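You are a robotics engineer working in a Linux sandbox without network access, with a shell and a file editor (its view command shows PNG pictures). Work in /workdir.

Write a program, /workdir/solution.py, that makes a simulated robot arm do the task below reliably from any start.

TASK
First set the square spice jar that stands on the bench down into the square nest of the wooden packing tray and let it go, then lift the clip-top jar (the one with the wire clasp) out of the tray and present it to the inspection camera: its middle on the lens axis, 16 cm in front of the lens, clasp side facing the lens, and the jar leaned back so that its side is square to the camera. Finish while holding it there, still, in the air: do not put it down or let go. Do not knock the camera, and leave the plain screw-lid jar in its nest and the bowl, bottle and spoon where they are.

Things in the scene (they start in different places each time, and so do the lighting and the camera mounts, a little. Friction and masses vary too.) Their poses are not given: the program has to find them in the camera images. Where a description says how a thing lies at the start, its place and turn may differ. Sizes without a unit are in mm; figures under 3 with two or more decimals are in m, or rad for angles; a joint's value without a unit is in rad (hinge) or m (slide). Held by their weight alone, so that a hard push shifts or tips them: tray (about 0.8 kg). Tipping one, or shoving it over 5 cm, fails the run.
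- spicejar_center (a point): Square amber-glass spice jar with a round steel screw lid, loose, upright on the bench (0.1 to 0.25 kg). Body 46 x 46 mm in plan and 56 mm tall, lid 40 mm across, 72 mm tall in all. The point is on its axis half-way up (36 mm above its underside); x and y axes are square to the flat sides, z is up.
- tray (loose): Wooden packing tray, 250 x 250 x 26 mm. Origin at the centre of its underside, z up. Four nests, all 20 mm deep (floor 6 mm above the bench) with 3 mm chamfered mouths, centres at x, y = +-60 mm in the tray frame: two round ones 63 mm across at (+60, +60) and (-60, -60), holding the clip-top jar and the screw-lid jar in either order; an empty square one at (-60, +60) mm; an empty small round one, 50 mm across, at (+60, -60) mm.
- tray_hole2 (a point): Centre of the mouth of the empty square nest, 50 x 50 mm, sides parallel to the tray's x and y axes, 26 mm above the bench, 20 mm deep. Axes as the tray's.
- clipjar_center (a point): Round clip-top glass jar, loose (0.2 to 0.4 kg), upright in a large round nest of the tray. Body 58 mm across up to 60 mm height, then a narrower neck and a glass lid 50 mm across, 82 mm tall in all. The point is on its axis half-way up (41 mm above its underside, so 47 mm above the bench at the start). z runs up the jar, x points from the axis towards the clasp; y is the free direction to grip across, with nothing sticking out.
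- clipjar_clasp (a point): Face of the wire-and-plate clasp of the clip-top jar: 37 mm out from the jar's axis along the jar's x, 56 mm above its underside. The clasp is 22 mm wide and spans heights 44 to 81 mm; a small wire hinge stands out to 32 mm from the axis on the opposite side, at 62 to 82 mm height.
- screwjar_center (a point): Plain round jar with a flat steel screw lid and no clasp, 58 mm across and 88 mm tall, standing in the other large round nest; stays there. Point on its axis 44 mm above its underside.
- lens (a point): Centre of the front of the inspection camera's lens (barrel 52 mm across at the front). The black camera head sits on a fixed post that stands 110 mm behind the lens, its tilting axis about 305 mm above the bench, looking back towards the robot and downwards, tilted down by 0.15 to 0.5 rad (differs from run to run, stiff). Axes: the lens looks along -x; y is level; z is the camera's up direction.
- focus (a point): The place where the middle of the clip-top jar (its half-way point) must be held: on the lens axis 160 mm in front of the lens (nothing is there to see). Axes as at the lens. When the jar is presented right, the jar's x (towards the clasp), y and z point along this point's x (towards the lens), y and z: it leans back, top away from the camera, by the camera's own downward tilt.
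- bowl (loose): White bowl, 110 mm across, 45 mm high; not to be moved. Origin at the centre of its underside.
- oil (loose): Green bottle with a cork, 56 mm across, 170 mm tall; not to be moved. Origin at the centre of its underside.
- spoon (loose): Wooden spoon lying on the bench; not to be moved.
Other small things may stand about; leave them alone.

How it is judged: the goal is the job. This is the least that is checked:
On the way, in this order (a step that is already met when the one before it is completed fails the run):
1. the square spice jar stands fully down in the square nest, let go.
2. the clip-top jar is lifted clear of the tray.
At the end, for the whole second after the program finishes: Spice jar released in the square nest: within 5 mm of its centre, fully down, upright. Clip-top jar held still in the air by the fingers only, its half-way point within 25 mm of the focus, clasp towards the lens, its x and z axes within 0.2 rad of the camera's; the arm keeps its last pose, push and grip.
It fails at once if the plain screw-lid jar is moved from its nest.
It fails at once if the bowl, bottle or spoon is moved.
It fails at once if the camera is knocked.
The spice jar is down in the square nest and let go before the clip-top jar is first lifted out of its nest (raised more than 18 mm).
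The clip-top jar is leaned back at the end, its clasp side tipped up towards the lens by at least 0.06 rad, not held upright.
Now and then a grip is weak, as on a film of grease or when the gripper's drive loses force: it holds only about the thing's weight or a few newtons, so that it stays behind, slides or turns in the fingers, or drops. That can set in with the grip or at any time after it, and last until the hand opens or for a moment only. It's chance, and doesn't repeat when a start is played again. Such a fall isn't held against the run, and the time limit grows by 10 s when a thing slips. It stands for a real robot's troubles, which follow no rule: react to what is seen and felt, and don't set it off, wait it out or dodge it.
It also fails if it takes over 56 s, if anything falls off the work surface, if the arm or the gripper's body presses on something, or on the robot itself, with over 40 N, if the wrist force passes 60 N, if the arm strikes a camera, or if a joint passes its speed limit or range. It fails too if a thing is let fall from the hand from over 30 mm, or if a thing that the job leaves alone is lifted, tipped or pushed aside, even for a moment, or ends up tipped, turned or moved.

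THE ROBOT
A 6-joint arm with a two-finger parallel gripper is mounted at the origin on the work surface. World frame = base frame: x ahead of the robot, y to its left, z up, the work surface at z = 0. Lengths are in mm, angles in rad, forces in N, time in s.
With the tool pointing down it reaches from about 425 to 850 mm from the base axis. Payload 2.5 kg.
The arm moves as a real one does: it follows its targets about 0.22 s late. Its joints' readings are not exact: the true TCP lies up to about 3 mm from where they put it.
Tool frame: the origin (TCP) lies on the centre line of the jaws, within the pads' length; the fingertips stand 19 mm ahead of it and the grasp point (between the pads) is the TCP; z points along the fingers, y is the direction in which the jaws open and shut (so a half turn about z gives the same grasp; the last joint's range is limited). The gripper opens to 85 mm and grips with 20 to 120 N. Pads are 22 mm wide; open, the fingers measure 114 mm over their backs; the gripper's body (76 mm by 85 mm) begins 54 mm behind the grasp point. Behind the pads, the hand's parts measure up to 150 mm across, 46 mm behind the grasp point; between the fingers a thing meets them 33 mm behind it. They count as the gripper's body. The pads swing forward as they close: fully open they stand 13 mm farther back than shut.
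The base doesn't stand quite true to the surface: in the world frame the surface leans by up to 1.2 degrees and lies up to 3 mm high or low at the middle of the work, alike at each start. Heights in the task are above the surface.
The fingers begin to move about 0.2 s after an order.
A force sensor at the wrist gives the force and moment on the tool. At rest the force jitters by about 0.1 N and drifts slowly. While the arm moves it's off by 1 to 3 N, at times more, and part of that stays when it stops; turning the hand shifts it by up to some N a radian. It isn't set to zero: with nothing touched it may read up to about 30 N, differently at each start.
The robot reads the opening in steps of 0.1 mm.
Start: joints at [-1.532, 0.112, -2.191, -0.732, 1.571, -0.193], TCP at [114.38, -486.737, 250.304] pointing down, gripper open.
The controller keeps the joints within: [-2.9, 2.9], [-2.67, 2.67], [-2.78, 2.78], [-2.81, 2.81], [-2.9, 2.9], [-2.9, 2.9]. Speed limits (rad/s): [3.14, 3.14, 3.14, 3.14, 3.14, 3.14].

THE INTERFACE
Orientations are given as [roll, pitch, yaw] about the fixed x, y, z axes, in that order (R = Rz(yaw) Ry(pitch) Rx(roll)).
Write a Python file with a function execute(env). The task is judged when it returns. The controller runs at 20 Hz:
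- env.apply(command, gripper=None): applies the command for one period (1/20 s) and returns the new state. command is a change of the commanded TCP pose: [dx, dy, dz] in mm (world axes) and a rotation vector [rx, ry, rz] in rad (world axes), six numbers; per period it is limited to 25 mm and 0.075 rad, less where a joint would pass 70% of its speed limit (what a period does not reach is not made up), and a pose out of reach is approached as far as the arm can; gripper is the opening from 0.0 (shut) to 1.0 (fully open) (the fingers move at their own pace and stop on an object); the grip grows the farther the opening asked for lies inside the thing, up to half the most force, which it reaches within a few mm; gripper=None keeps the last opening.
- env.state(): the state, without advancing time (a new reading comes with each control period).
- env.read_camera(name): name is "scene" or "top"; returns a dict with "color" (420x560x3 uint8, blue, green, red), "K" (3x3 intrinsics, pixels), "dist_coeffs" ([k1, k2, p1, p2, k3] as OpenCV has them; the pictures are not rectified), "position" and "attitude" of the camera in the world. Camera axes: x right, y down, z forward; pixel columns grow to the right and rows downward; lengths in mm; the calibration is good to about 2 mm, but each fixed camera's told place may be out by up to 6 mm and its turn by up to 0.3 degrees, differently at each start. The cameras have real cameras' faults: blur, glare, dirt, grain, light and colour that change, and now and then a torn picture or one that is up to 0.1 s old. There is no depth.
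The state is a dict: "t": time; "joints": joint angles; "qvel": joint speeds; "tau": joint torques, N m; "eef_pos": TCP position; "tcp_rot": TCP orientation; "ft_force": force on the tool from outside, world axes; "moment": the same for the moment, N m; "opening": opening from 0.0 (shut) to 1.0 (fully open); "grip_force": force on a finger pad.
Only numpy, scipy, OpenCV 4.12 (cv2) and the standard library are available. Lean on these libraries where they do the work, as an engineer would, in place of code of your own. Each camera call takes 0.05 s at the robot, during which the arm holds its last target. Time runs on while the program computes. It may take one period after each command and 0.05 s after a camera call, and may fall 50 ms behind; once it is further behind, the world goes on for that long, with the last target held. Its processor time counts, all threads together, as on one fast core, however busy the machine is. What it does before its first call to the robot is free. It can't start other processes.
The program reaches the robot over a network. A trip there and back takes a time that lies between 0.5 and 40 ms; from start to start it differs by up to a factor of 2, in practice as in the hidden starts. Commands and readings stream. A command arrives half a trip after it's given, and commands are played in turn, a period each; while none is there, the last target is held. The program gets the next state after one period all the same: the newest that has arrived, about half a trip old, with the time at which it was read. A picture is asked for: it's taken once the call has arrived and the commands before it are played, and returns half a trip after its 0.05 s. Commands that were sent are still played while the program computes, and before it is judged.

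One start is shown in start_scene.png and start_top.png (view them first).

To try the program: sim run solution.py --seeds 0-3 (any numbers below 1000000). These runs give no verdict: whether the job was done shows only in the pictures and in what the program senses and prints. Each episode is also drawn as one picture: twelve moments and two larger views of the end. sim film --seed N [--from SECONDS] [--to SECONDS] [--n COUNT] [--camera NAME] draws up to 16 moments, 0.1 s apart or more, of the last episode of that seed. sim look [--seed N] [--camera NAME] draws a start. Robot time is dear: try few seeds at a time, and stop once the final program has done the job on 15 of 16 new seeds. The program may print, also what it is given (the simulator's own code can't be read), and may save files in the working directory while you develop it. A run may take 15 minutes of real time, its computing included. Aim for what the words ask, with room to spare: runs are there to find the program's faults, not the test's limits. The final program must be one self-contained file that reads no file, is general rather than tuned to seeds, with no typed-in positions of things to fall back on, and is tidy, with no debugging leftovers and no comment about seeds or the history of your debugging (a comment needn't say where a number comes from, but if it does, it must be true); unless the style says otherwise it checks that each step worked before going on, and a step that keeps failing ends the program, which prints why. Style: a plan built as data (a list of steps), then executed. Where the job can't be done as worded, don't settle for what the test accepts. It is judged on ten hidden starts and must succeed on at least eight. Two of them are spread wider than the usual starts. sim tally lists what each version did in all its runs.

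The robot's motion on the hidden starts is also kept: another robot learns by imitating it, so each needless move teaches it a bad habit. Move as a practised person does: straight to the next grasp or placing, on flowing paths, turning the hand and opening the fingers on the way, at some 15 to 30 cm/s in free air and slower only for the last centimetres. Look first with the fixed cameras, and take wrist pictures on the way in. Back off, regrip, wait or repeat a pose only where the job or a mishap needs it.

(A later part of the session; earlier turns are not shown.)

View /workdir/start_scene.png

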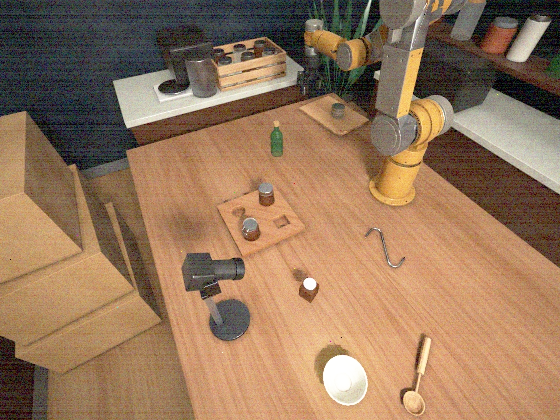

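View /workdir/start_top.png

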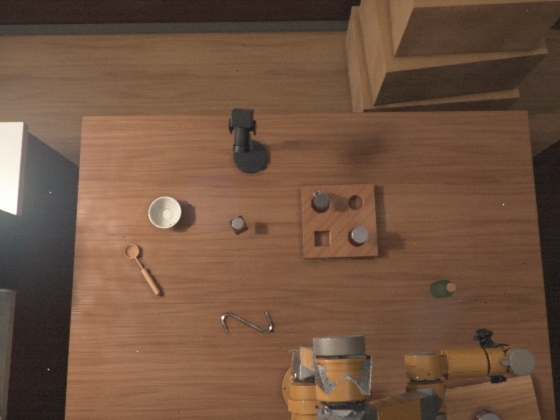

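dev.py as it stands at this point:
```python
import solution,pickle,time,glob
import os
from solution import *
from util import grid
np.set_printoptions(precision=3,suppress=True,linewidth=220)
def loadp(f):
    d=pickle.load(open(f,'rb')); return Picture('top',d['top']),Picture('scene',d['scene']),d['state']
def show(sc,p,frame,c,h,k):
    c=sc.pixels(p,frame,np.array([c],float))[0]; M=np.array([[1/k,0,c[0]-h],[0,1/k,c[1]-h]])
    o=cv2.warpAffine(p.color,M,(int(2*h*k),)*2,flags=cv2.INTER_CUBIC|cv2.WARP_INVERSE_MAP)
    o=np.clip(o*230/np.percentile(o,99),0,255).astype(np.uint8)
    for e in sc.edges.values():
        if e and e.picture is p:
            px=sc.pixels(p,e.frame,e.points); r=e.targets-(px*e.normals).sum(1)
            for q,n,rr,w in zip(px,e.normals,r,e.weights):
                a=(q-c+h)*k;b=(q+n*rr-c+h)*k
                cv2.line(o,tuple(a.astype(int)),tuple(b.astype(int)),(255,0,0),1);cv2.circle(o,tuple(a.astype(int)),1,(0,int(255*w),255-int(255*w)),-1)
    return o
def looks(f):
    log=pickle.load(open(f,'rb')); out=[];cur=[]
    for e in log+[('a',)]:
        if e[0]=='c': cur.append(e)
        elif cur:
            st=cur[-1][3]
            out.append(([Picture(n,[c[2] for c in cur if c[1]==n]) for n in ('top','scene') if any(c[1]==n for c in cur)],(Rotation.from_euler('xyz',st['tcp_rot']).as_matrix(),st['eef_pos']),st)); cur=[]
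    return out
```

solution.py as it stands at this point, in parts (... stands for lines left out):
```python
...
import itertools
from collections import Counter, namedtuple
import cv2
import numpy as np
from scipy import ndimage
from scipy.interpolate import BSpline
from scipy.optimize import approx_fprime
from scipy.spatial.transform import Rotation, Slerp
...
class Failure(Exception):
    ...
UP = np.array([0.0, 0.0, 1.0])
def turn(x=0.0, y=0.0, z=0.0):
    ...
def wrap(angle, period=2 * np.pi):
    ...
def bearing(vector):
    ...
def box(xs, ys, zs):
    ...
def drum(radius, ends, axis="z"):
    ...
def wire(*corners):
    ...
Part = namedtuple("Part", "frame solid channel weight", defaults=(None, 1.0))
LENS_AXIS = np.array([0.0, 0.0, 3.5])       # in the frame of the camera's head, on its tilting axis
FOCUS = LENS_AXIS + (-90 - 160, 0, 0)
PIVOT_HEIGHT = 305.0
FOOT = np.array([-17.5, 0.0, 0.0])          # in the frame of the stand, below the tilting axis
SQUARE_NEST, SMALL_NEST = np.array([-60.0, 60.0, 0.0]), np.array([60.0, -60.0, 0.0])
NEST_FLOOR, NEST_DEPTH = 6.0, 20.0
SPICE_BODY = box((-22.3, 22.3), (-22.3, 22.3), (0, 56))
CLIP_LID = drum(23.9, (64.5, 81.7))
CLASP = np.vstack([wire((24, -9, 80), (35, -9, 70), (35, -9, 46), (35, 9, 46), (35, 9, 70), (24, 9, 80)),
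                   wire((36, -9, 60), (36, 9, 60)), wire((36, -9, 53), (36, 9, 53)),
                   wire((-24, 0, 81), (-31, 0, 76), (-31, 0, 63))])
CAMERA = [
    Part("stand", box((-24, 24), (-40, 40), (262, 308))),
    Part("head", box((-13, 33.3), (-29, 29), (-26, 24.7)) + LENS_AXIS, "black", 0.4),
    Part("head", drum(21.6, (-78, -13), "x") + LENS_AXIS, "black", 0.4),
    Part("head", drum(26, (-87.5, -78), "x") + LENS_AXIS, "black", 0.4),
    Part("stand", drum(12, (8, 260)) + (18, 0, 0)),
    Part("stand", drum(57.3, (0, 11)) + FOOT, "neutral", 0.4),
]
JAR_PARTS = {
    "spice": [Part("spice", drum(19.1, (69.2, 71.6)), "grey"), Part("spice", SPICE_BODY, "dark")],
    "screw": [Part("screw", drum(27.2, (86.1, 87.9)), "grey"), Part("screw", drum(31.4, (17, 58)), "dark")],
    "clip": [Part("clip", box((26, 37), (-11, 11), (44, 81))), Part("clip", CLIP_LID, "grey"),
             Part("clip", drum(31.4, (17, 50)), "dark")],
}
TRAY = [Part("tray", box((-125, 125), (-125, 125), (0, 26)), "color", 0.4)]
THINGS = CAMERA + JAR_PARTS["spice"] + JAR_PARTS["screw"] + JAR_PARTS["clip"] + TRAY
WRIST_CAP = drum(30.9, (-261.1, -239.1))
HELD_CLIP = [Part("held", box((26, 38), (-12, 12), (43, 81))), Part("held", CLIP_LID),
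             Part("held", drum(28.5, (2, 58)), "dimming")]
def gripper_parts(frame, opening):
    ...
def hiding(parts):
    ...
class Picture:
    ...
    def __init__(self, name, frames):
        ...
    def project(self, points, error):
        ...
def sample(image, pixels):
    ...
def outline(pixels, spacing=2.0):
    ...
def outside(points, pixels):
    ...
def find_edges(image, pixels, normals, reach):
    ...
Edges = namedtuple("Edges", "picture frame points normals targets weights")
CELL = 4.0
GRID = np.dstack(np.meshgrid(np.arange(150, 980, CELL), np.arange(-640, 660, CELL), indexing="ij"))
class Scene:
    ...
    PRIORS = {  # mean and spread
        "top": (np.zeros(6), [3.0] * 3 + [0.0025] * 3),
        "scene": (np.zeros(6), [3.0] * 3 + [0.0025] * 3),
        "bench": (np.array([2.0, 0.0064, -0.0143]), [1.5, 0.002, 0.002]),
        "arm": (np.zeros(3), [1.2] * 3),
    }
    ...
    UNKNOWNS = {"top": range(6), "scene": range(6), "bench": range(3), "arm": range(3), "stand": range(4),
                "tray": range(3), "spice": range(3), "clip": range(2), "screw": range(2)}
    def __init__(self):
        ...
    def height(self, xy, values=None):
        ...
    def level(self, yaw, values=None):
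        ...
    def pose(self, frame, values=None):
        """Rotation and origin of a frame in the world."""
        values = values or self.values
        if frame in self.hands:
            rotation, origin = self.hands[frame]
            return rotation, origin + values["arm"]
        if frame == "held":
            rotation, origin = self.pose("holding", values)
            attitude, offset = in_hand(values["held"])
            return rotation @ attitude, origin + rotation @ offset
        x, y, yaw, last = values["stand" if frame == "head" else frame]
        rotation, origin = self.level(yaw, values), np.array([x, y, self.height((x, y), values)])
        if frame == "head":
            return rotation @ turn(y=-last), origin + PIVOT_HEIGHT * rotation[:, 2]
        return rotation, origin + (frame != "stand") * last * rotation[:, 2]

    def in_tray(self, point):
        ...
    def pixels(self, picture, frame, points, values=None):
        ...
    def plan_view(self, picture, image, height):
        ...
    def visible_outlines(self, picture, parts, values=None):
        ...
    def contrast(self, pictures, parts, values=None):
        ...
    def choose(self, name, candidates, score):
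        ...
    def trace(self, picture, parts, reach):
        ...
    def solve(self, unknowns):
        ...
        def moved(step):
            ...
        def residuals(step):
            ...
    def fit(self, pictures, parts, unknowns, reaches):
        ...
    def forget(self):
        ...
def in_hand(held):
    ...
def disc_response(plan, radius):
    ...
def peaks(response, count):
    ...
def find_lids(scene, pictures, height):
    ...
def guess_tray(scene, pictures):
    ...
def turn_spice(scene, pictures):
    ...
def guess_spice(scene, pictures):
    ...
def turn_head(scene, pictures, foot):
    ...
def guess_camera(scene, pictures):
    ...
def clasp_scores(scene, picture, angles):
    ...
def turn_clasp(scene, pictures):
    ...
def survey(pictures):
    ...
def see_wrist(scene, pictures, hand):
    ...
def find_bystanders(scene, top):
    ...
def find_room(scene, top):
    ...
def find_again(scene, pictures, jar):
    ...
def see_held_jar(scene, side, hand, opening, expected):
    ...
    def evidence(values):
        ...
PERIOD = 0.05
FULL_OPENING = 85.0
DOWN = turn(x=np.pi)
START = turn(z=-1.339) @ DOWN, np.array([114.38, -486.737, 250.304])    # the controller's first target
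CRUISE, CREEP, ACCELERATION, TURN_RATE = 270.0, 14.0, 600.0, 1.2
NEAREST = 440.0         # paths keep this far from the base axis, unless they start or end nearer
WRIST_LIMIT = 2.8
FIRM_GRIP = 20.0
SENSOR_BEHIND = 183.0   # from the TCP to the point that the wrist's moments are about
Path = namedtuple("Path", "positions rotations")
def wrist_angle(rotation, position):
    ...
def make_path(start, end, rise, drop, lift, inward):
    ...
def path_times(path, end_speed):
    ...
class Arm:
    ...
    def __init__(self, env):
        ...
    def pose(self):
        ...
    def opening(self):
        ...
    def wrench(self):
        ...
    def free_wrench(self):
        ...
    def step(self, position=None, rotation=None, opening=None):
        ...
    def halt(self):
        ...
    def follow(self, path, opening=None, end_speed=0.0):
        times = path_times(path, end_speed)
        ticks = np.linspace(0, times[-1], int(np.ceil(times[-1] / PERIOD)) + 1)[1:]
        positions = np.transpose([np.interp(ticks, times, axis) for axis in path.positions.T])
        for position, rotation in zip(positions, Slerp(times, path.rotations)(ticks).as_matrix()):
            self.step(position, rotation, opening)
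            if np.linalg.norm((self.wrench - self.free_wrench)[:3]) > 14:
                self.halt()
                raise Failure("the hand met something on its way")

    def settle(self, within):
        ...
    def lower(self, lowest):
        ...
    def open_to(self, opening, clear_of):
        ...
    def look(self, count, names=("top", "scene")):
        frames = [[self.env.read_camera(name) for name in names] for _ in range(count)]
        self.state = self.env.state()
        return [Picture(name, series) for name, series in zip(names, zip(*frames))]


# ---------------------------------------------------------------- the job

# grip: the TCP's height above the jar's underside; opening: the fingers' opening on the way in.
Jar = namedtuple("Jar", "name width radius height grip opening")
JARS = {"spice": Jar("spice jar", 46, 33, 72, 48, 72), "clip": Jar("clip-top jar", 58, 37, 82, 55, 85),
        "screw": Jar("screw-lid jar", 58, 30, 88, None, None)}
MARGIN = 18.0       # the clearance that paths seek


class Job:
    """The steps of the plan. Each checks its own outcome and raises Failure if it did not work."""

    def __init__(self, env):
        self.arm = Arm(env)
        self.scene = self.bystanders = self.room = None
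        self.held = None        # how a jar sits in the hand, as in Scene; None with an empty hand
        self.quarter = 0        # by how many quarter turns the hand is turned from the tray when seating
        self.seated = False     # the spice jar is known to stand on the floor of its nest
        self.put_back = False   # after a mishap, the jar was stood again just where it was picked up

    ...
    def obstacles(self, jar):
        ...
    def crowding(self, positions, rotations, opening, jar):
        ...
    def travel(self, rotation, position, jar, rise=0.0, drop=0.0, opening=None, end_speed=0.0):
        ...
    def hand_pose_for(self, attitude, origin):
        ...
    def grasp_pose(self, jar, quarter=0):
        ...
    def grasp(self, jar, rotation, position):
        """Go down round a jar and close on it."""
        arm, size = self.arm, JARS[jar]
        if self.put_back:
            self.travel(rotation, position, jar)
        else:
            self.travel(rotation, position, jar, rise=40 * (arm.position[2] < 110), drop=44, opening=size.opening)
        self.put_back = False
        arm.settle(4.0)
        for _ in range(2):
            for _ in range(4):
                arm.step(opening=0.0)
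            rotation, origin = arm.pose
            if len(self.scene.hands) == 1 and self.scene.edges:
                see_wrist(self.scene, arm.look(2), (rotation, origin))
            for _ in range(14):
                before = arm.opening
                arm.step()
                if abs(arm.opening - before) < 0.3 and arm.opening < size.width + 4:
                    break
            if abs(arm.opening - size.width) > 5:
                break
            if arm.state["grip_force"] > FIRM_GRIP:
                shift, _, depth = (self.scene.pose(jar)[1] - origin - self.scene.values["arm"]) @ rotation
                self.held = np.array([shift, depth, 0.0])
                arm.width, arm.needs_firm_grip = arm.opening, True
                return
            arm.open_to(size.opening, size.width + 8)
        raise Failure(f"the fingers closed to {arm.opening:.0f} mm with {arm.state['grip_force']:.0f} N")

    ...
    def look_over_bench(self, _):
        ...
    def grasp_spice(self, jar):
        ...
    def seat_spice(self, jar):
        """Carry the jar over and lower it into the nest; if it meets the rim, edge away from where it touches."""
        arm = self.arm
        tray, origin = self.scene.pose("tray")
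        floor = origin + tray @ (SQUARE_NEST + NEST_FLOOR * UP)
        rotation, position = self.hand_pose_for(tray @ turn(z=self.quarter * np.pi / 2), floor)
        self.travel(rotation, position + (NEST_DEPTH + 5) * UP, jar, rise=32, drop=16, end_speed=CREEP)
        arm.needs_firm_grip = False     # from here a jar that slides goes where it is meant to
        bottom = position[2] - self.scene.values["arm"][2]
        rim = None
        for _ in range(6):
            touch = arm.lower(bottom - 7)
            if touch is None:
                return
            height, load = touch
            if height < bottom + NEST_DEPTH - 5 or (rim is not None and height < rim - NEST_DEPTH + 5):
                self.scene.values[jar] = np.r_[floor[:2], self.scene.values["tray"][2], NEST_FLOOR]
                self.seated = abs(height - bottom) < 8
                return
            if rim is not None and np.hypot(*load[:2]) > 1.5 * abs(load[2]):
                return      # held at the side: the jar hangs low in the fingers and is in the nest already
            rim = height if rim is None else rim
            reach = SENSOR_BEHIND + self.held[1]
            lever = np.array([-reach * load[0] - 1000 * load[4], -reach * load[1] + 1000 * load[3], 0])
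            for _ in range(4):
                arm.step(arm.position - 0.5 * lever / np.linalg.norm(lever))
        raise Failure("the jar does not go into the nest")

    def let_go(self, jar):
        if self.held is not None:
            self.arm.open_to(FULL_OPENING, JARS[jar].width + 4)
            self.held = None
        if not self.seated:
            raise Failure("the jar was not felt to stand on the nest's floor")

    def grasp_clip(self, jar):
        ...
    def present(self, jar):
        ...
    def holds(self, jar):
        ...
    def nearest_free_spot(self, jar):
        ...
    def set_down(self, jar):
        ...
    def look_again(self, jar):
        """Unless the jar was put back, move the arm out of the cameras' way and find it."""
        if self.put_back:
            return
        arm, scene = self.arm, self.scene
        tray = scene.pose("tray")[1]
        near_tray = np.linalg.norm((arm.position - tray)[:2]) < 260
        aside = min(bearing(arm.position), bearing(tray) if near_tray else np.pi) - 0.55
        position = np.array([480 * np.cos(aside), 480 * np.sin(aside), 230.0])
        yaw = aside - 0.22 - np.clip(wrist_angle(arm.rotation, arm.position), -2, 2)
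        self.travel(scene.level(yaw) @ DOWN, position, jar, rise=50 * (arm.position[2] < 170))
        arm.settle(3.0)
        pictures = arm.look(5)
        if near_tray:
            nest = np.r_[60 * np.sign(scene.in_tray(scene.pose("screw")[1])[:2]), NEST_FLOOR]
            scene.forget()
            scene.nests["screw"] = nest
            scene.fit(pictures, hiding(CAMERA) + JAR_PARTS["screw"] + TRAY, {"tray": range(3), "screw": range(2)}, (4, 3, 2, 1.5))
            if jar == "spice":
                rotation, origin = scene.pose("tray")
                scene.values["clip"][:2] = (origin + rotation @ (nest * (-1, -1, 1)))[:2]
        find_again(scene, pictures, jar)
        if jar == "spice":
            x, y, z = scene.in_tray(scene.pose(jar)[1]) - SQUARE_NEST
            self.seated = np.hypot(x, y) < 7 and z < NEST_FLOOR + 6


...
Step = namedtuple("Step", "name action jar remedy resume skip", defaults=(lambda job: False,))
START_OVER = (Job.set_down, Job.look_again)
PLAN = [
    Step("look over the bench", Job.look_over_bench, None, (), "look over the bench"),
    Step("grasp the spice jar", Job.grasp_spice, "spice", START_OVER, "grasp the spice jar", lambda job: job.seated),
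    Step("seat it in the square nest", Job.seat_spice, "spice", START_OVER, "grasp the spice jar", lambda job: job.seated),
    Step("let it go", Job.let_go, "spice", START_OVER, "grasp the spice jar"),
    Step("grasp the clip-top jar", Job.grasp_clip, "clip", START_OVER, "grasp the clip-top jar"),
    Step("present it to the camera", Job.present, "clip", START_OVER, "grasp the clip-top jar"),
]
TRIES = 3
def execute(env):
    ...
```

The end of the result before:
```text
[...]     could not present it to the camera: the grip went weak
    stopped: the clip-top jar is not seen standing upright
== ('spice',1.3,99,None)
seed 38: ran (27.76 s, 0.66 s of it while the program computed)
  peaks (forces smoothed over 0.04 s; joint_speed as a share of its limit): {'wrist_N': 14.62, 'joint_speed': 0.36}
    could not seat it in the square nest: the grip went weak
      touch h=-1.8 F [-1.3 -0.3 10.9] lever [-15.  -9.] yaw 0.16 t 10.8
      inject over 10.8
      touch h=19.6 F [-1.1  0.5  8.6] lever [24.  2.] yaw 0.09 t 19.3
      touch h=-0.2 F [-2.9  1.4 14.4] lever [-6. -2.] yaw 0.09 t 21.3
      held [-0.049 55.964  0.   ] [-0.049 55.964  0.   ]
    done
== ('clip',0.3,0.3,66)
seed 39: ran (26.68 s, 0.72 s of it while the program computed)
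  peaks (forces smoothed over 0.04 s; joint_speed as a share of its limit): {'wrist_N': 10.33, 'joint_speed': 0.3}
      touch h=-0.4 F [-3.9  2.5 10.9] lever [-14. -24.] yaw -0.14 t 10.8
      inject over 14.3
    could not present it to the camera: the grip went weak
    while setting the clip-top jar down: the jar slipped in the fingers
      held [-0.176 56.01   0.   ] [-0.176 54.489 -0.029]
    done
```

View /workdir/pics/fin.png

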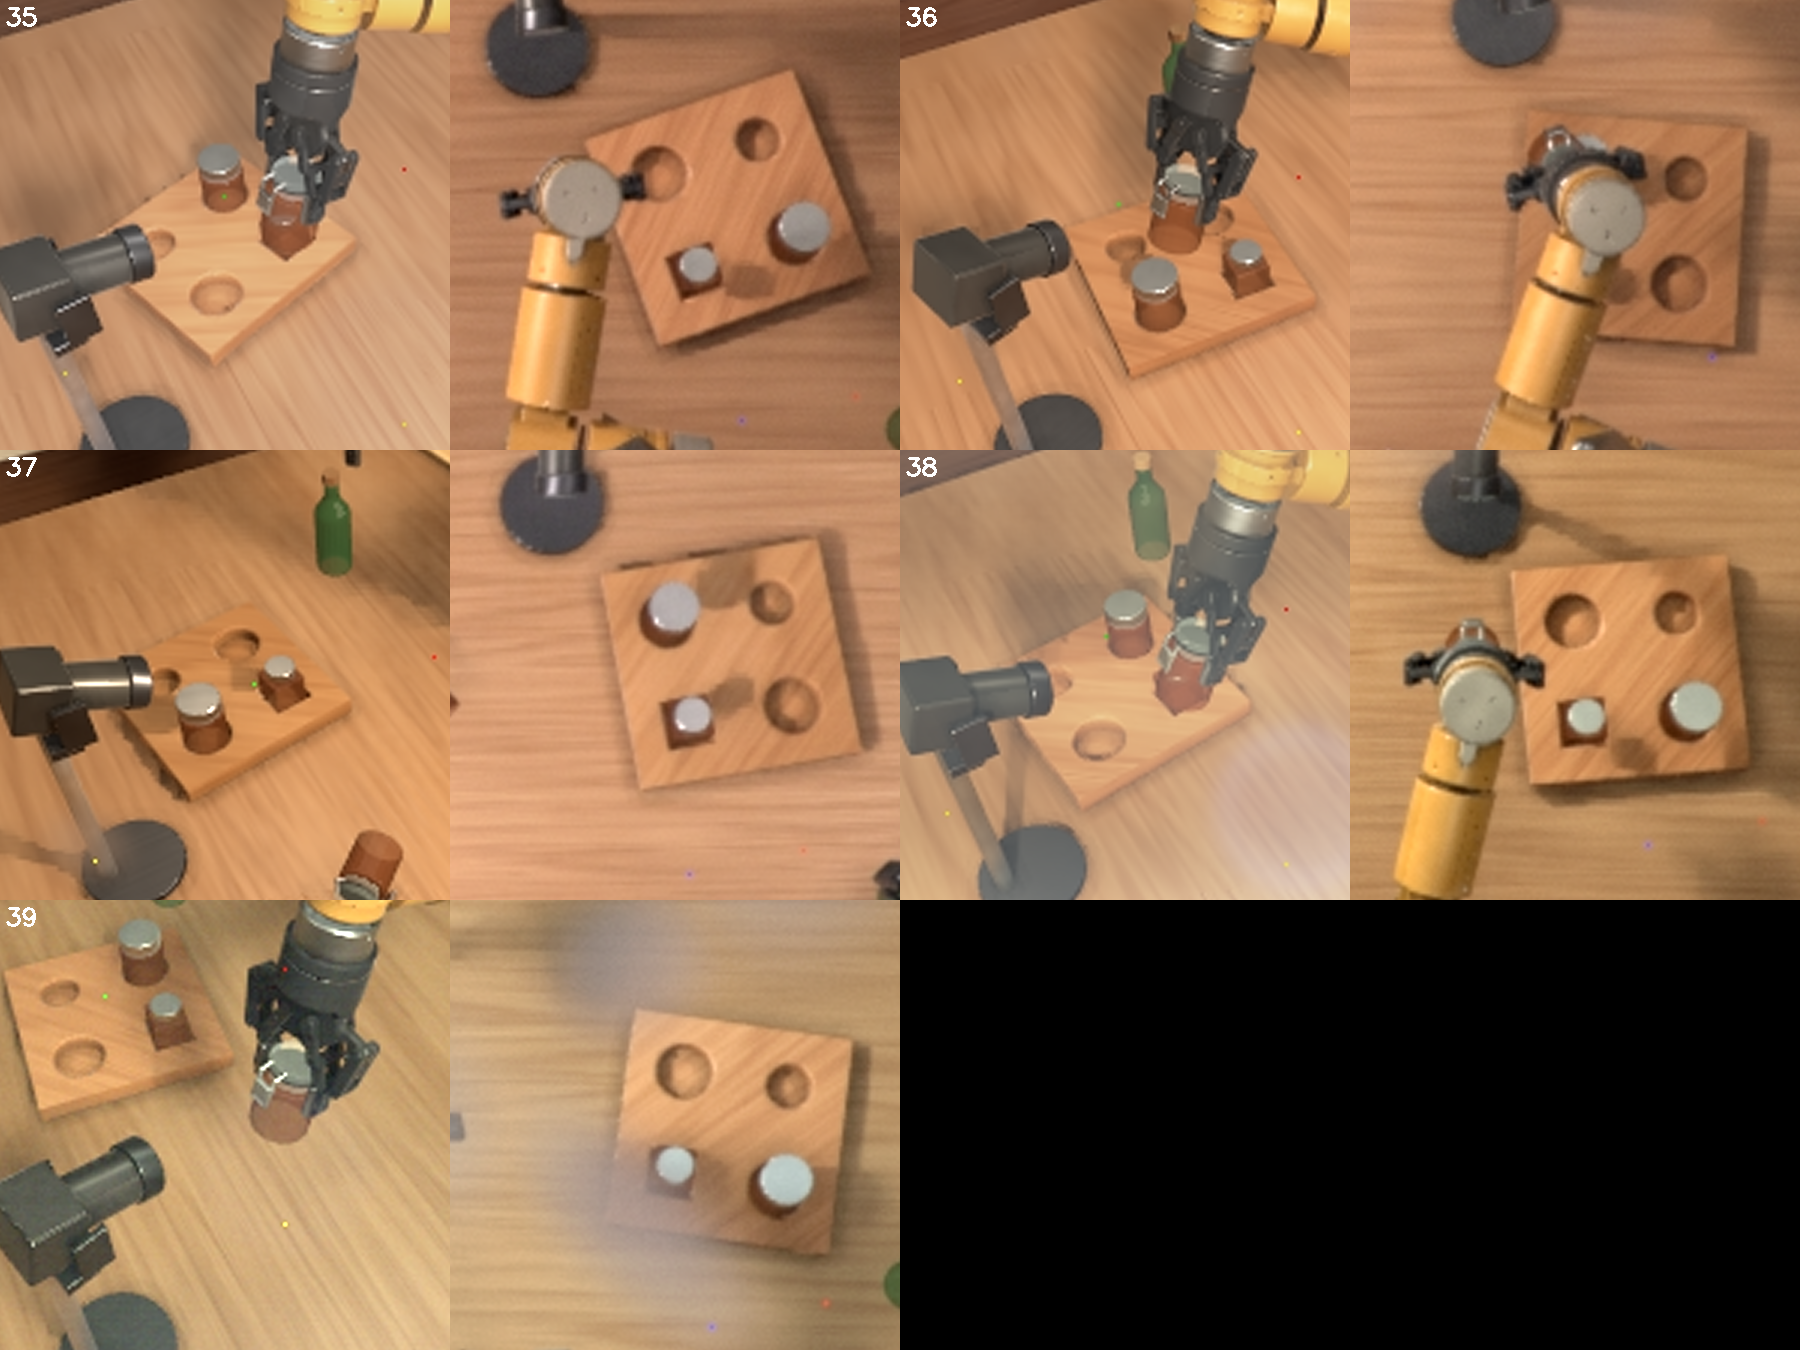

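```bash
cd /workdir; cat > t15.py <<'E'
from dev import *
Q=[]
for f in sorted(glob.glob('data/s*.pkl')):
    log=pickle.load(open(f,'rb')); C=[e for e in log if e[0]=='c']
    sc=survey([Picture(n,[e[2] for e in C[:12] if e[1]==n]) for n in('top','scene')]); 
    T=Picture('top',[e[2] for e in C if e[1]=='top'][-2:])
    R,t=sc.pose('tray'); sc.forget(); sc.values['spice']=np.r_[(t+R@SQUARE_NEST)[:2],sc.values['tray'][2],6]; s0=sc.values['screw'].copy()
    sc.fit([T],JAR_PARTS['spice'][:1]+JAR_PARTS['screw'][:1],{'spice':(0,1),'screw':(0,1)},(2.5,2,1.5))
    q=(sc.in_tray(sc.pose('spice')[1])-SQUARE_NEST)[:2]; print(f,q.round(1),(sc.values['screw']-s0)[:2].round(1)); Q.append(q)
print(np.median(Q,0))
log=pickle.load(open('data/s027.pkl','rb')); A=[e[3] for e in log]
t=np.array([s['t'] for s in A]);p=np.array([s['eef_pos'] for s in A]); v=np.linalg.norm(np.diff(p,axis=0),axis=1)/np.maximum(np.diff(t),0.02)
im=np.full((400,1400,3),255,np.uint8)
for y,c in ((v,(0,0,255)),(p[1:,2],(255,0,0)),(np.array([s['opening']*85 for s in A[1:]]),(0,150,0)),(np.array([200+100*s['tcp_rot'][2] for s in A[1:]]),(0,0,0))):
    cv2.polylines(im,[np.c_[t[1:]*80,390-y*1.2].astype(np.int32)],False,c)
cv2.imwrite('pics/a0.png',im)
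E
python3 t15.py
```

View /workdir/pics/a0.png

```text
data/s020.pkl [ 1.3 -0. ] [-0.1 -0.4]
data/s021.pkl [ 1.5 -0.3] [ 0.2 -0.1]
data/s022.pkl [0.7 0. ] [-0.1 -0.2]
data/s023.pkl [-0.1 -0.6] [-0.3 -0.3]
data/s024.pkl [1.3 1.1] [-0.3 -0.3]
data/s025.pkl [-0.   0.5] [-0.4  0. ]
data/s026.pkl [-0.1 -1.4] [-0.4  0. ]
data/s027.pkl [1.3 0.8] [-0.2 -0.2]
data/s030.pkl [-0.7  0.2] [-0.2 -0.1]
data/s031.pkl [1.3 0.8] [-0.2 -0.2]
data/s032.pkl [1.2 0.2] [-0. -1.]
data/s033.pkl [ 1.6 -0.6] [-0.1 -0.6]
data/s034.pkl [ 1.3 -0.5] [ 0.1 -0.4]
data/s035.pkl [-0.9  1.1] [-0.6 -0.2]
data/s036.pkl [4.7 1.3] [ 0.3 -0.4]
data/s037.pkl [1.6 0.3] [ 0.3 -0.3]
data/s038.pkl [-0.1  0.2] [-0.6 -0. ]
data/s039.pkl [-0.  -0.5] [-0.8 -0.2]
[1.212 0.157]
```

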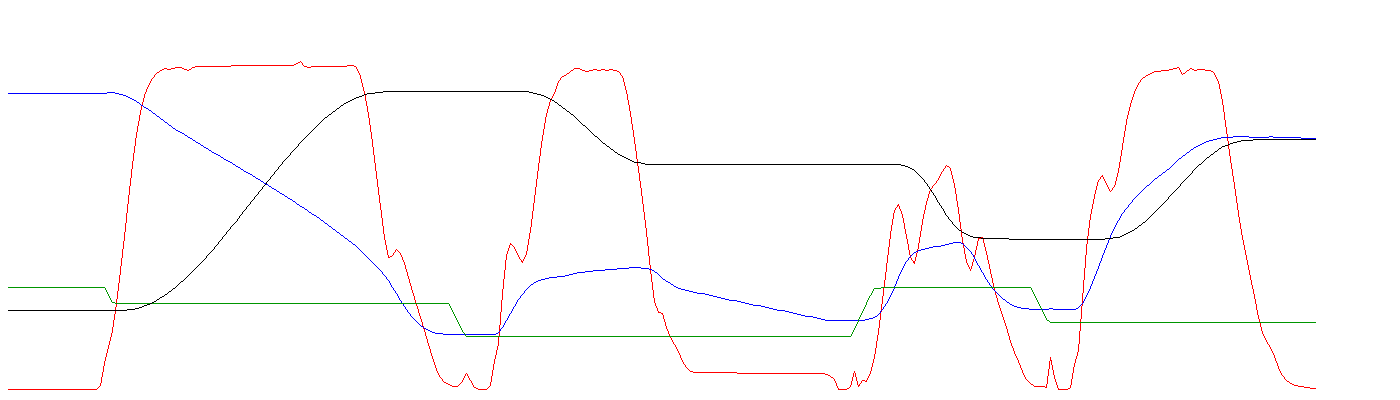

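```bash
cd /workdir; python3 - <<'E'
s=open('solution.py').read()
def rep(a,b):
    global s
    assert s.count(a)==1,(s.count(a),a); s=s.replace(a,b)
rep('''MARGIN = 18.0       # the clearance that paths seek
''','''MARGIN = 18.0       # the clearance that paths seek
OVERREACH = 0.8     # the spice jar tends to land this much farther from the base than it is aimed
''')
rep('''        self.travel(rotation, position + (NEST_DEPTH + 5) * UP''','''        position -= turn(z=bearing(position)) @ (OVERREACH, 0, 0)
        self.travel(rotation, position + (NEST_DEPTH + 5) * UP''')
rep("[:3]) > 14:","[:3]) > 18:")
rep("< 0.09:","< 0.08:")
rep('''        return rotation, origin + (frame != "stand") * last * rotation[:, 2]
''','''        return rotation, origin if frame == "stand" else origin + last * rotation[:, 2]
''')
rep('''            if len(self.scene.hands) == 1 and self.scene.edges:
                see_wrist(self.scene, arm.look(2), (rotation, origin))
''','''            if self.wrist_look_due:     # the arm stands still anyway while the fingers close
                see_wrist(self.scene, arm.look(2), (rotation, origin))
                self.wrist_look_due = False
''')
rep('''        self.held = None        # how''','''        self.wrist_look_due = True
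        self.held = None        # how''')
rep('''        pictures = arm.look(5)
''','''        pictures = arm.look(5)
        self.wrist_look_due = False
''')
rep('''        """Go down round a jar and close on it."""''','''        """Go down round a jar and close on it; close once more if the grip is weak."""''')
rep('''            reach = SENSOR_BEHIND + self.held[1]
''','''            # Force and moment give the side of the underside that bears on the rim.
            reach = SENSOR_BEHIND + self.held[1]
''')
rep('''    def let_go(self, jar):
''','''    def let_go(self, jar):
        """Open the fingers. If touch has left the seat in doubt, the remedy has a look at it."""
''')
open('solution.py','w').write(s)
E
sed -n '/^# -* the job/,$p' solution.py; sim run solution.py --seeds 100-107 | grep -v "printed"
```

```text
# ---------------------------------------------------------------- the job

# grip: the TCP's height above the jar's underside; opening: the fingers' opening on the way in.
Jar = namedtuple("Jar", "name width radius height grip opening")
JARS = {"spice": Jar("spice jar", 46, 33, 72, 48, 72), "clip": Jar("clip-top jar", 58, 37, 82, 55, 85),
        "screw": Jar("screw-lid jar", 58, 30, 88, None, None)}
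MARGIN = 18.0       # the clearance that paths seek
OVERREACH = 0.8     # the spice jar tends to land this much farther from the base than it is aimed


class Job:
    """The steps of the plan. Each checks its own outcome and raises Failure if it did not work."""

    def __init__(self, env):
        self.arm = Arm(env)
        self.scene = self.bystanders = self.room = None
        self.wrist_look_due = True
        self.held = None        # how a jar sits in the hand, as in Scene; None with an empty hand
        self.quarter = 0        # by how many quarter turns the hand is turned from the tray when seating
        self.seated = False     # the spice jar is known to stand on the floor of its nest
        self.put_back = False   # after a mishap, the jar was stood again just where it was picked up

    # ---- moving clear of things

    def obstacles(self, jar):
        """Upright cylinders (x, y, radius, bottom, top) round all things but this jar."""
        rows = list(self.bystanders)
        for name in JARS.keys() - {jar}:
            x, y, z = self.scene.pose(name)[1]
            rows.append((x, y, JARS[name].radius, z, z + JARS[name].height))
        rotation, origin = self.scene.pose("head")
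        rows.append((*origin[:2], 48, origin[2] - 50, origin[2] + 15))
        rows.append((*(origin + 18 * rotation[:, 0])[:2], 14, 0, origin[2]))
        for ahead, radius in ((-10, 42), (40, 28), (70, 30)):
            x, y, z = origin - ahead * rotation[:, 0]
            rows.append((x, y, radius, z - 32, z + 36))
        return np.array(rows)

    def crowding(self, positions, rotations, opening, jar):
        """For each pose, by how much the hand and what it holds come nearer than MARGIN to anything."""
        side = opening / 2 + 7
        # Upright cylinders: their centres in the tool's frame, their radii and their half heights.
        hand = [(0, 0, -85, 45, 31), (0, 0, -150, 42, 35), (0, 0, -225, 38, 40)]
        hand += [(0, sign * y, z, radius, half) for sign in (-1, 1)
                 for y, z, radius, half in ((side, 0, 12, 18), (side + 8, -40, 22, 20))]
        if self.held is not None:
            hand.append((0, 0, self.held[1] - 30, JARS[jar].radius, 30))
        hand, things = np.array(hand, float), self.obstacles(jar)
        centres = (positions[:, None] + hand[:, :3] @ rotations.transpose(0, 2, 1))[:, :, None]
        across = np.linalg.norm(centres[..., :2] - things[:, :2], axis=-1) - things[:, 2] - hand[:, 3:4]
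        above = np.maximum(centres[..., 2] - things[:, 4], things[:, 3] - centres[..., 2]) - hand[:, 4:5]
        gaps = np.hypot(np.maximum(across, 0), np.maximum(above, 0)) + np.minimum(np.maximum(across, above), 0)
        return np.maximum(MARGIN - gaps.min((1, 2)), 0)

    def travel(self, rotation, position, jar, rise=0.0, drop=0.0, opening=None, end_speed=0.0):
        """Move to a pose in the world, on the shortest of a few paths that keeps clear of things."""
        arm = self.arm
        start, end = (arm.rotation, arm.position), (rotation, position - self.scene.values["arm"])
        options = []
        for detour, lift, inward in sorted((lift + inward / 2, lift, inward)
                                           for lift in (0, 20, 45, 75, 120) for inward in (0, 50, 110, 190)):
            if options and min(option[0] for option in options) <= detour:
                break
            path = make_path(start, end, rise, drop, lift, inward)
            # Straight above its two ends every path is the same.
            between = np.flatnonzero(np.min([np.linalg.norm((path.positions - pose[1])[:, :2], axis=1)
                                             for pose in (start, end)], axis=0) > 6)[::3]
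            crowding = np.zeros(1) if len(between) == 0 else self.crowding(
                path.positions[between], path.rotations[between].as_matrix(), opening or arm.opening, jar)
            options.append((detour + 15 * (crowding.max() + crowding.mean()), path))
        arm.follow(min(options, key=lambda option: option[0])[1], opening, end_speed)

    def hand_pose_for(self, attitude, origin):
        """The pose of the hand that gives the held jar this attitude and origin."""
        relative, offset = in_hand(self.held)
        rotation = attitude @ relative.T
        return rotation, origin - rotation @ offset

    def grasp_pose(self, jar, quarter=0):
        rotation, origin = self.scene.pose(jar)
        return rotation @ turn(z=quarter * np.pi / 2) @ DOWN, origin + JARS[jar].grip * rotation[:, 2]

    def grasp(self, jar, rotation, position):
        """Go down round a jar and close on it; close once more if the grip is weak."""
        arm, size = self.arm, JARS[jar]
        if self.put_back:
            self.travel(rotation, position, jar)
        else:
            self.travel(rotation, position, jar, rise=40 * (arm.position[2] < 110), drop=44, opening=size.opening)
        self.put_back = False
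        arm.settle(4.0)
        for _ in range(2):
            for _ in range(4):
                arm.step(opening=0.0)
            rotation, origin = arm.pose
            if self.wrist_look_due:     # the arm stands still anyway while the fingers close
                see_wrist(self.scene, arm.look(2), (rotation, origin))
                self.wrist_look_due = False
            for _ in range(14):
                before = arm.opening
                arm.step()
                if abs(arm.opening - before) < 0.3 and arm.opening < size.width + 4:
                    break
            if abs(arm.opening - size.width) > 5:
                break
            if arm.state["grip_force"] > FIRM_GRIP:
                shift, _, depth = (self.scene.pose(jar)[1] - origin - self.scene.values["arm"]) @ rotation
                self.held = np.array([shift, depth, 0.0])
                arm.width, arm.needs_firm_grip = arm.opening, True
                return
            arm.open_to(size.opening, size.width + 8)
        raise Failure(f"the fingers closed to {arm.opening:.0f} mm with {arm.state['grip_force']:.0f} N")

    # ---- the steps

    def look_over_bench(self, _):
        pictures = self.arm.look(6)
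        self.scene = survey(pictures)
        see_wrist(self.scene, pictures[:1], self.arm.pose)
        self.bystanders = find_bystanders(self.scene, pictures[0])
        self.room = find_room(self.scene, pictures[0])

    def grasp_spice(self, jar):
        """Of the four ways to grip the jar and to seat it, take those with least turning and most room."""
        tray, origin = self.scene.pose("tray")
        options = []
        for pick, place in itertools.product(range(4), repeat=2):
            rotation, position = self.grasp_pose(jar, pick)
            poses = [(self.arm.rotation, self.arm.position), (rotation, position),
                     (tray @ turn(z=place * np.pi / 2), origin + tray @ SQUARE_NEST), self.grasp_pose("clip")]
            angles = np.array([wrist_angle(*pose) for pose in poses])
            column = position + np.arange(0, 80, 10)[:, None] * UP
            crowding = self.crowding(column, np.array([rotation] * len(column)), JARS[jar].opening, jar).max()
            if np.abs(angles[1:3]).max() < WRIST_LIMIT - 0.2:
                options.append((np.abs(np.diff(angles)) @ (0.3, 1.0, 0.8) + 0.15 * crowding, pick, place))
        _, pick, self.quarter = min(options)
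        self.grasp(jar, *self.grasp_pose(jar, pick))

    def seat_spice(self, jar):
        """Carry the jar over and lower it into the nest; if it meets the rim, edge away from where it touches."""
        arm = self.arm
        tray, origin = self.scene.pose("tray")
        floor = origin + tray @ (SQUARE_NEST + NEST_FLOOR * UP)
        rotation, position = self.hand_pose_for(tray @ turn(z=self.quarter * np.pi / 2), floor)
        position -= turn(z=bearing(position)) @ (OVERREACH, 0, 0)
        self.travel(rotation, position + (NEST_DEPTH + 5) * UP, jar, rise=32, drop=16, end_speed=CREEP)
        arm.needs_firm_grip = False     # from here a jar that slides goes where it is meant to
        bottom = position[2] - self.scene.values["arm"][2]
        rim = None
        for _ in range(6):
            touch = arm.lower(bottom - 7)
            if touch is None:
                return
            height, load = touch
            if height < bottom + NEST_DEPTH - 5 or (rim is not None and height < rim - NEST_DEPTH + 5):
                self.scene.values[jar] = np.r_[floor[:2], self.scene.values["tray"][2], NEST_FLOOR]
                self.seated = abs(height - bottom) < 8
                return
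            if rim is not None and np.hypot(*load[:2]) > 1.5 * abs(load[2]):
                return      # held at the side: the jar hangs low in the fingers and is in the nest already
            rim = height if rim is None else rim
            # Force and moment give the side of the underside that bears on the rim.
            reach = SENSOR_BEHIND + self.held[1]
            lever = np.array([-reach * load[0] - 1000 * load[4], -reach * load[1] + 1000 * load[3], 0])
            for _ in range(4):
                arm.step(arm.position - 0.5 * lever / np.linalg.norm(lever))
        raise Failure("the jar does not go into the nest")

    def let_go(self, jar):
        """Open the fingers. If touch has left the seat in doubt, the remedy has a look at it."""
        if self.held is not None:
            self.arm.open_to(FULL_OPENING, JARS[jar].width + 4)
            self.held = None
        if not self.seated:
            raise Failure("the jar was not felt to stand on the nest's floor")

    def grasp_clip(self, jar):
        rotation, position = self.grasp_pose(jar)
        if abs(wrist_angle(rotation, position)) > WRIST_LIMIT:
            raise Failure("the clasp faces where the wrist cannot turn")
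        self.grasp(jar, rotation, position)

    def present(self, jar):
        """Bring the jar to the focus and look at it there; make up once for a move in the fingers."""
        arm = self.arm
        head, pivot = self.scene.pose("head")
        underside = pivot + head @ (FOCUS - JARS[jar].height / 2 * UP)
        for rise in (45, 0):
            self.travel(*self.hand_pose_for(head, underside), jar, rise=rise)
            arm.settle(1.5)
            expected = self.held
            self.held = see_held_jar(self.scene, arm.look(3, ["scene"])[0], arm.pose, arm.opening, expected)
            arm.step()
            if arm.weak_periods:
                raise Failure("the grip went weak")
            if abs(self.held[1] - expected[1]) < 10 and abs(self.held[2] - expected[2]) < 0.08:
                return
        raise Failure("the jar keeps moving in the fingers")

    # ---- after a mishap

    def holds(self, jar):
        return self.held is not None and self.arm.opening > JARS[jar].width - 16

    def nearest_free_spot(self, jar):
        """The nearest place on the bare bench with room to stand the jar and to pick it up again."""
        things = self.obstacles(jar)
        cells = np.dstack([GRID, self.scene.height(GRID)])
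        reach = np.linalg.norm(GRID, axis=-1)
        spare = np.min([self.room - 50, np.abs(self.scene.in_tray(cells)[..., :2]).max(-1) - 185, reach - 460, 700 - reach,
                        (np.linalg.norm(GRID[..., None, :] - things[:, :2], axis=-1) - things[:, 2]).min(-1) - 85], axis=0)
        cost = np.linalg.norm(GRID - self.arm.position[:2], axis=-1) - 20 * np.minimum(spare, 0)
        return cells[np.unravel_index(np.argmin(cost), cost.shape)]

    def set_down(self, jar):
        """If the jar is still in the fingers, stand it on the nearest good place; then open them."""
        arm, size = self.arm, JARS[jar]
        arm.needs_firm_grip = self.put_back = False
        tray, origin = self.scene.pose("tray")
        homes = [self.scene.pose(jar)[1]] + [origin + tray @ (SQUARE_NEST + NEST_FLOOR * UP)] * (jar == "spice")
        near = [np.linalg.norm((arm.position - home)[:2]) < 30 for home in homes]
        spot = homes[near.index(True)] if any(near) else None
        for _ in range(3):
            if not self.holds(jar):
                break
            spot = self.nearest_free_spot(jar) if spot is None else spot
            arm.width = arm.opening
            if arm.opening < size.width - 4:    # it hangs by its lid
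                self.held[1] = size.grip + 30
            rotation, position = self.hand_pose_for(self.scene.level(bearing(arm.rotation[:, 0])), spot)
            try:
                if np.linalg.norm((arm.position - position)[:2]) < 35:
                    height = min(arm.position[2], position[2] + 26 + NEST_DEPTH * any(near))
                    self.travel(rotation, np.r_[position[:2], height + self.scene.values["arm"][2]], jar)
                else:
                    self.travel(rotation, position + 22 * UP, jar, rise=20 * (arm.position[2] < 130), drop=25, end_speed=CREEP)
                arm.lower(spot[2] + size.grip - 4)
            except Failure as failure:
                print(f"while setting the {size.name} down: {failure}")
            else:
                self.put_back = near[0]
                break
        else:
            if self.holds(jar):
                raise Failure(f"the {size.name} cannot be set down")
        self.held = None
        arm.open_to(size.opening, size.width + 10)

    def look_again(self, jar):
        """Unless the jar was put back, move the arm out of the cameras' way and find it."""
        if self.put_back:
            return
        arm, scene = self.arm, self.scene
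        tray = scene.pose("tray")[1]
        near_tray = np.linalg.norm((arm.position - tray)[:2]) < 260
        aside = min(bearing(arm.position), bearing(tray) if near_tray else np.pi) - 0.55
        position = np.array([480 * np.cos(aside), 480 * np.sin(aside), 230.0])
        yaw = aside - 0.22 - np.clip(wrist_angle(arm.rotation, arm.position), -2, 2)
        self.travel(scene.level(yaw) @ DOWN, position, jar, rise=50 * (arm.position[2] < 170))
        arm.settle(3.0)
        pictures = arm.look(5)
        self.wrist_look_due = False
        if near_tray:
            nest = np.r_[60 * np.sign(scene.in_tray(scene.pose("screw")[1])[:2]), NEST_FLOOR]
            scene.forget()
            scene.nests["screw"] = nest
            scene.fit(pictures, hiding(CAMERA) + JAR_PARTS["screw"] + TRAY, {"tray": range(3), "screw": range(2)}, (4, 3, 2, 1.5))
            if jar == "spice":
                rotation, origin = scene.pose("tray")
                scene.values["clip"][:2] = (origin + rotation @ (nest * (-1, -1, 1)))[:2]
        find_again(scene, pictures, jar)
        if jar == "spice":
            x, y, z = scene.in_tray(scene.pose(jar)[1]) - SQUARE_NEST
            self.seated = np.hypot(x, y) < 7 and z < NEST_FLOOR + 6


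# ---------------------------------------------------------------- the plan

# After a failed step, its remedy is carried out and the plan resumes at the step named by resume.
# A step whose skip holds is passed over.
Step = namedtuple("Step", "name action jar remedy resume skip", defaults=(lambda job: False,))

START_OVER = (Job.set_down, Job.look_again)
PLAN = [
    Step("look over the bench", Job.look_over_bench, None, (), "look over the bench"),
    Step("grasp the spice jar", Job.grasp_spice, "spice", START_OVER, "grasp the spice jar", lambda job: job.seated),
    Step("seat it in the square nest", Job.seat_spice, "spice", START_OVER, "grasp the spice jar", lambda job: job.seated),
    Step("let it go", Job.let_go, "spice", START_OVER, "grasp the spice jar"),
    Step("grasp the clip-top jar", Job.grasp_clip, "clip", START_OVER, "grasp the clip-top jar"),
    Step("present it to the camera", Job.present, "clip", START_OVER, "grasp the clip-top jar"),
]
TRIES = 3


def execute(env):
    job = Job(env)
    failures = Counter()
    index = 0
    while index < len(PLAN):
        step = PLAN[index]
        try:
            if not step.skip(job):
                step.action(job, step.jar)
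            index += 1
        except Failure as failure:
            print(f"could not {step.name}: {failure}")
            failures[step.name] += 1
            if failures[step.name] == TRIES:
                print(f"stopped: the step failed {TRIES} times")
                return
            try:
                for action in step.remedy:
                    action(job, step.jar)
            except Failure as reason:
                print(f"stopped: {reason}")
                return
            index = [other.name for other in PLAN].index(step.resume)
    print("done")
seed 100: ran (17.19 s, 0.62 s of it while the program computed)
  peaks (forces smoothed over 0.04 s; joint_speed as a share of its limit): {'wrist_N': 15.14, 'joint_speed': 0.47}
    done
seed 101: ran (17.37 s, 0.59 s of it while the program computed)
  peaks (forces smoothed over 0.04 s; joint_speed as a share of its limit): {'wrist_N': 14.93, 'joint_speed': 0.25}
    done
seed 102: ran (17.68 s, 0.57 s of it while the program computed)
  peaks (forces smoothed over 0.04 s; joint_speed as a share of its limit): {'wrist_N': 5.8, 'joint_speed': 0.25}
    done
seed 103: ran (19.17 s, 0.57 s of it while the program computed)
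  peaks (forces smoothed over 0.04 s; joint_speed as a share of its limit): {'wrist_N': 11.33, 'joint_speed': 0.37}
    could not present it to the camera: the grip went weak
    done
seed 104: ran (22.0 s, 0.57 s of it while the program computed)
  peaks (forces smoothed over 0.04 s; joint_speed as a share of its limit): {'wrist_N': 18.0, 'joint_speed': 0.21}
    could not seat it in the square nest: the grip went weak
    could not seat it in the square nest: the grip went weak
    could not seat it in the square nest: the grip went weak
    stopped: the step failed 3 times
seed 105: ran (17.55 s, 0.6 s of it while the program computed)
  peaks (forces smoothed over 0.04 s; joint_speed as a share of its limit): {'wrist_N': 15.72, 'joint_speed': 0.21}
    done
seed 106: ran (24.26 s, 0.59 s of it while the program computed)
  peaks (forces smoothed over 0.04 s; joint_speed as a share of its limit): {'wrist_N': 12.24, 'joint_speed': 0.38}
    could not seat it in the square nest: the grip went weak
    could not seat it in the square nest: the grip went weak
    done
seed 107: ran (18.13 s, 0.62 s of it while the program computed)
  peaks (forces smoothed over 0.04 s; joint_speed as a share of its limit): {'wrist_N': 9.14, 'joint_speed': 0.51}
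    done
seed 100 drawn, picture: /workdir/pics/film_52_100.png
seed 101 drawn, picture: /workdir/pics/film_52_101.png
seed 102 drawn, picture: /workdir/pics/film_52_102.png
seed 103 drawn, picture: /workdir/pics/film_52_103.png
seed 104 drawn, picture: /workdir/pics/film_52_104.png
seed 105 drawn, picture: /workdir/pics/film_52_105.png
seed 106 drawn, picture: /workdir/pics/film_52_106.png
seed 107 drawn, picture: /workdir/pics/film_52_107.png
8 run
```

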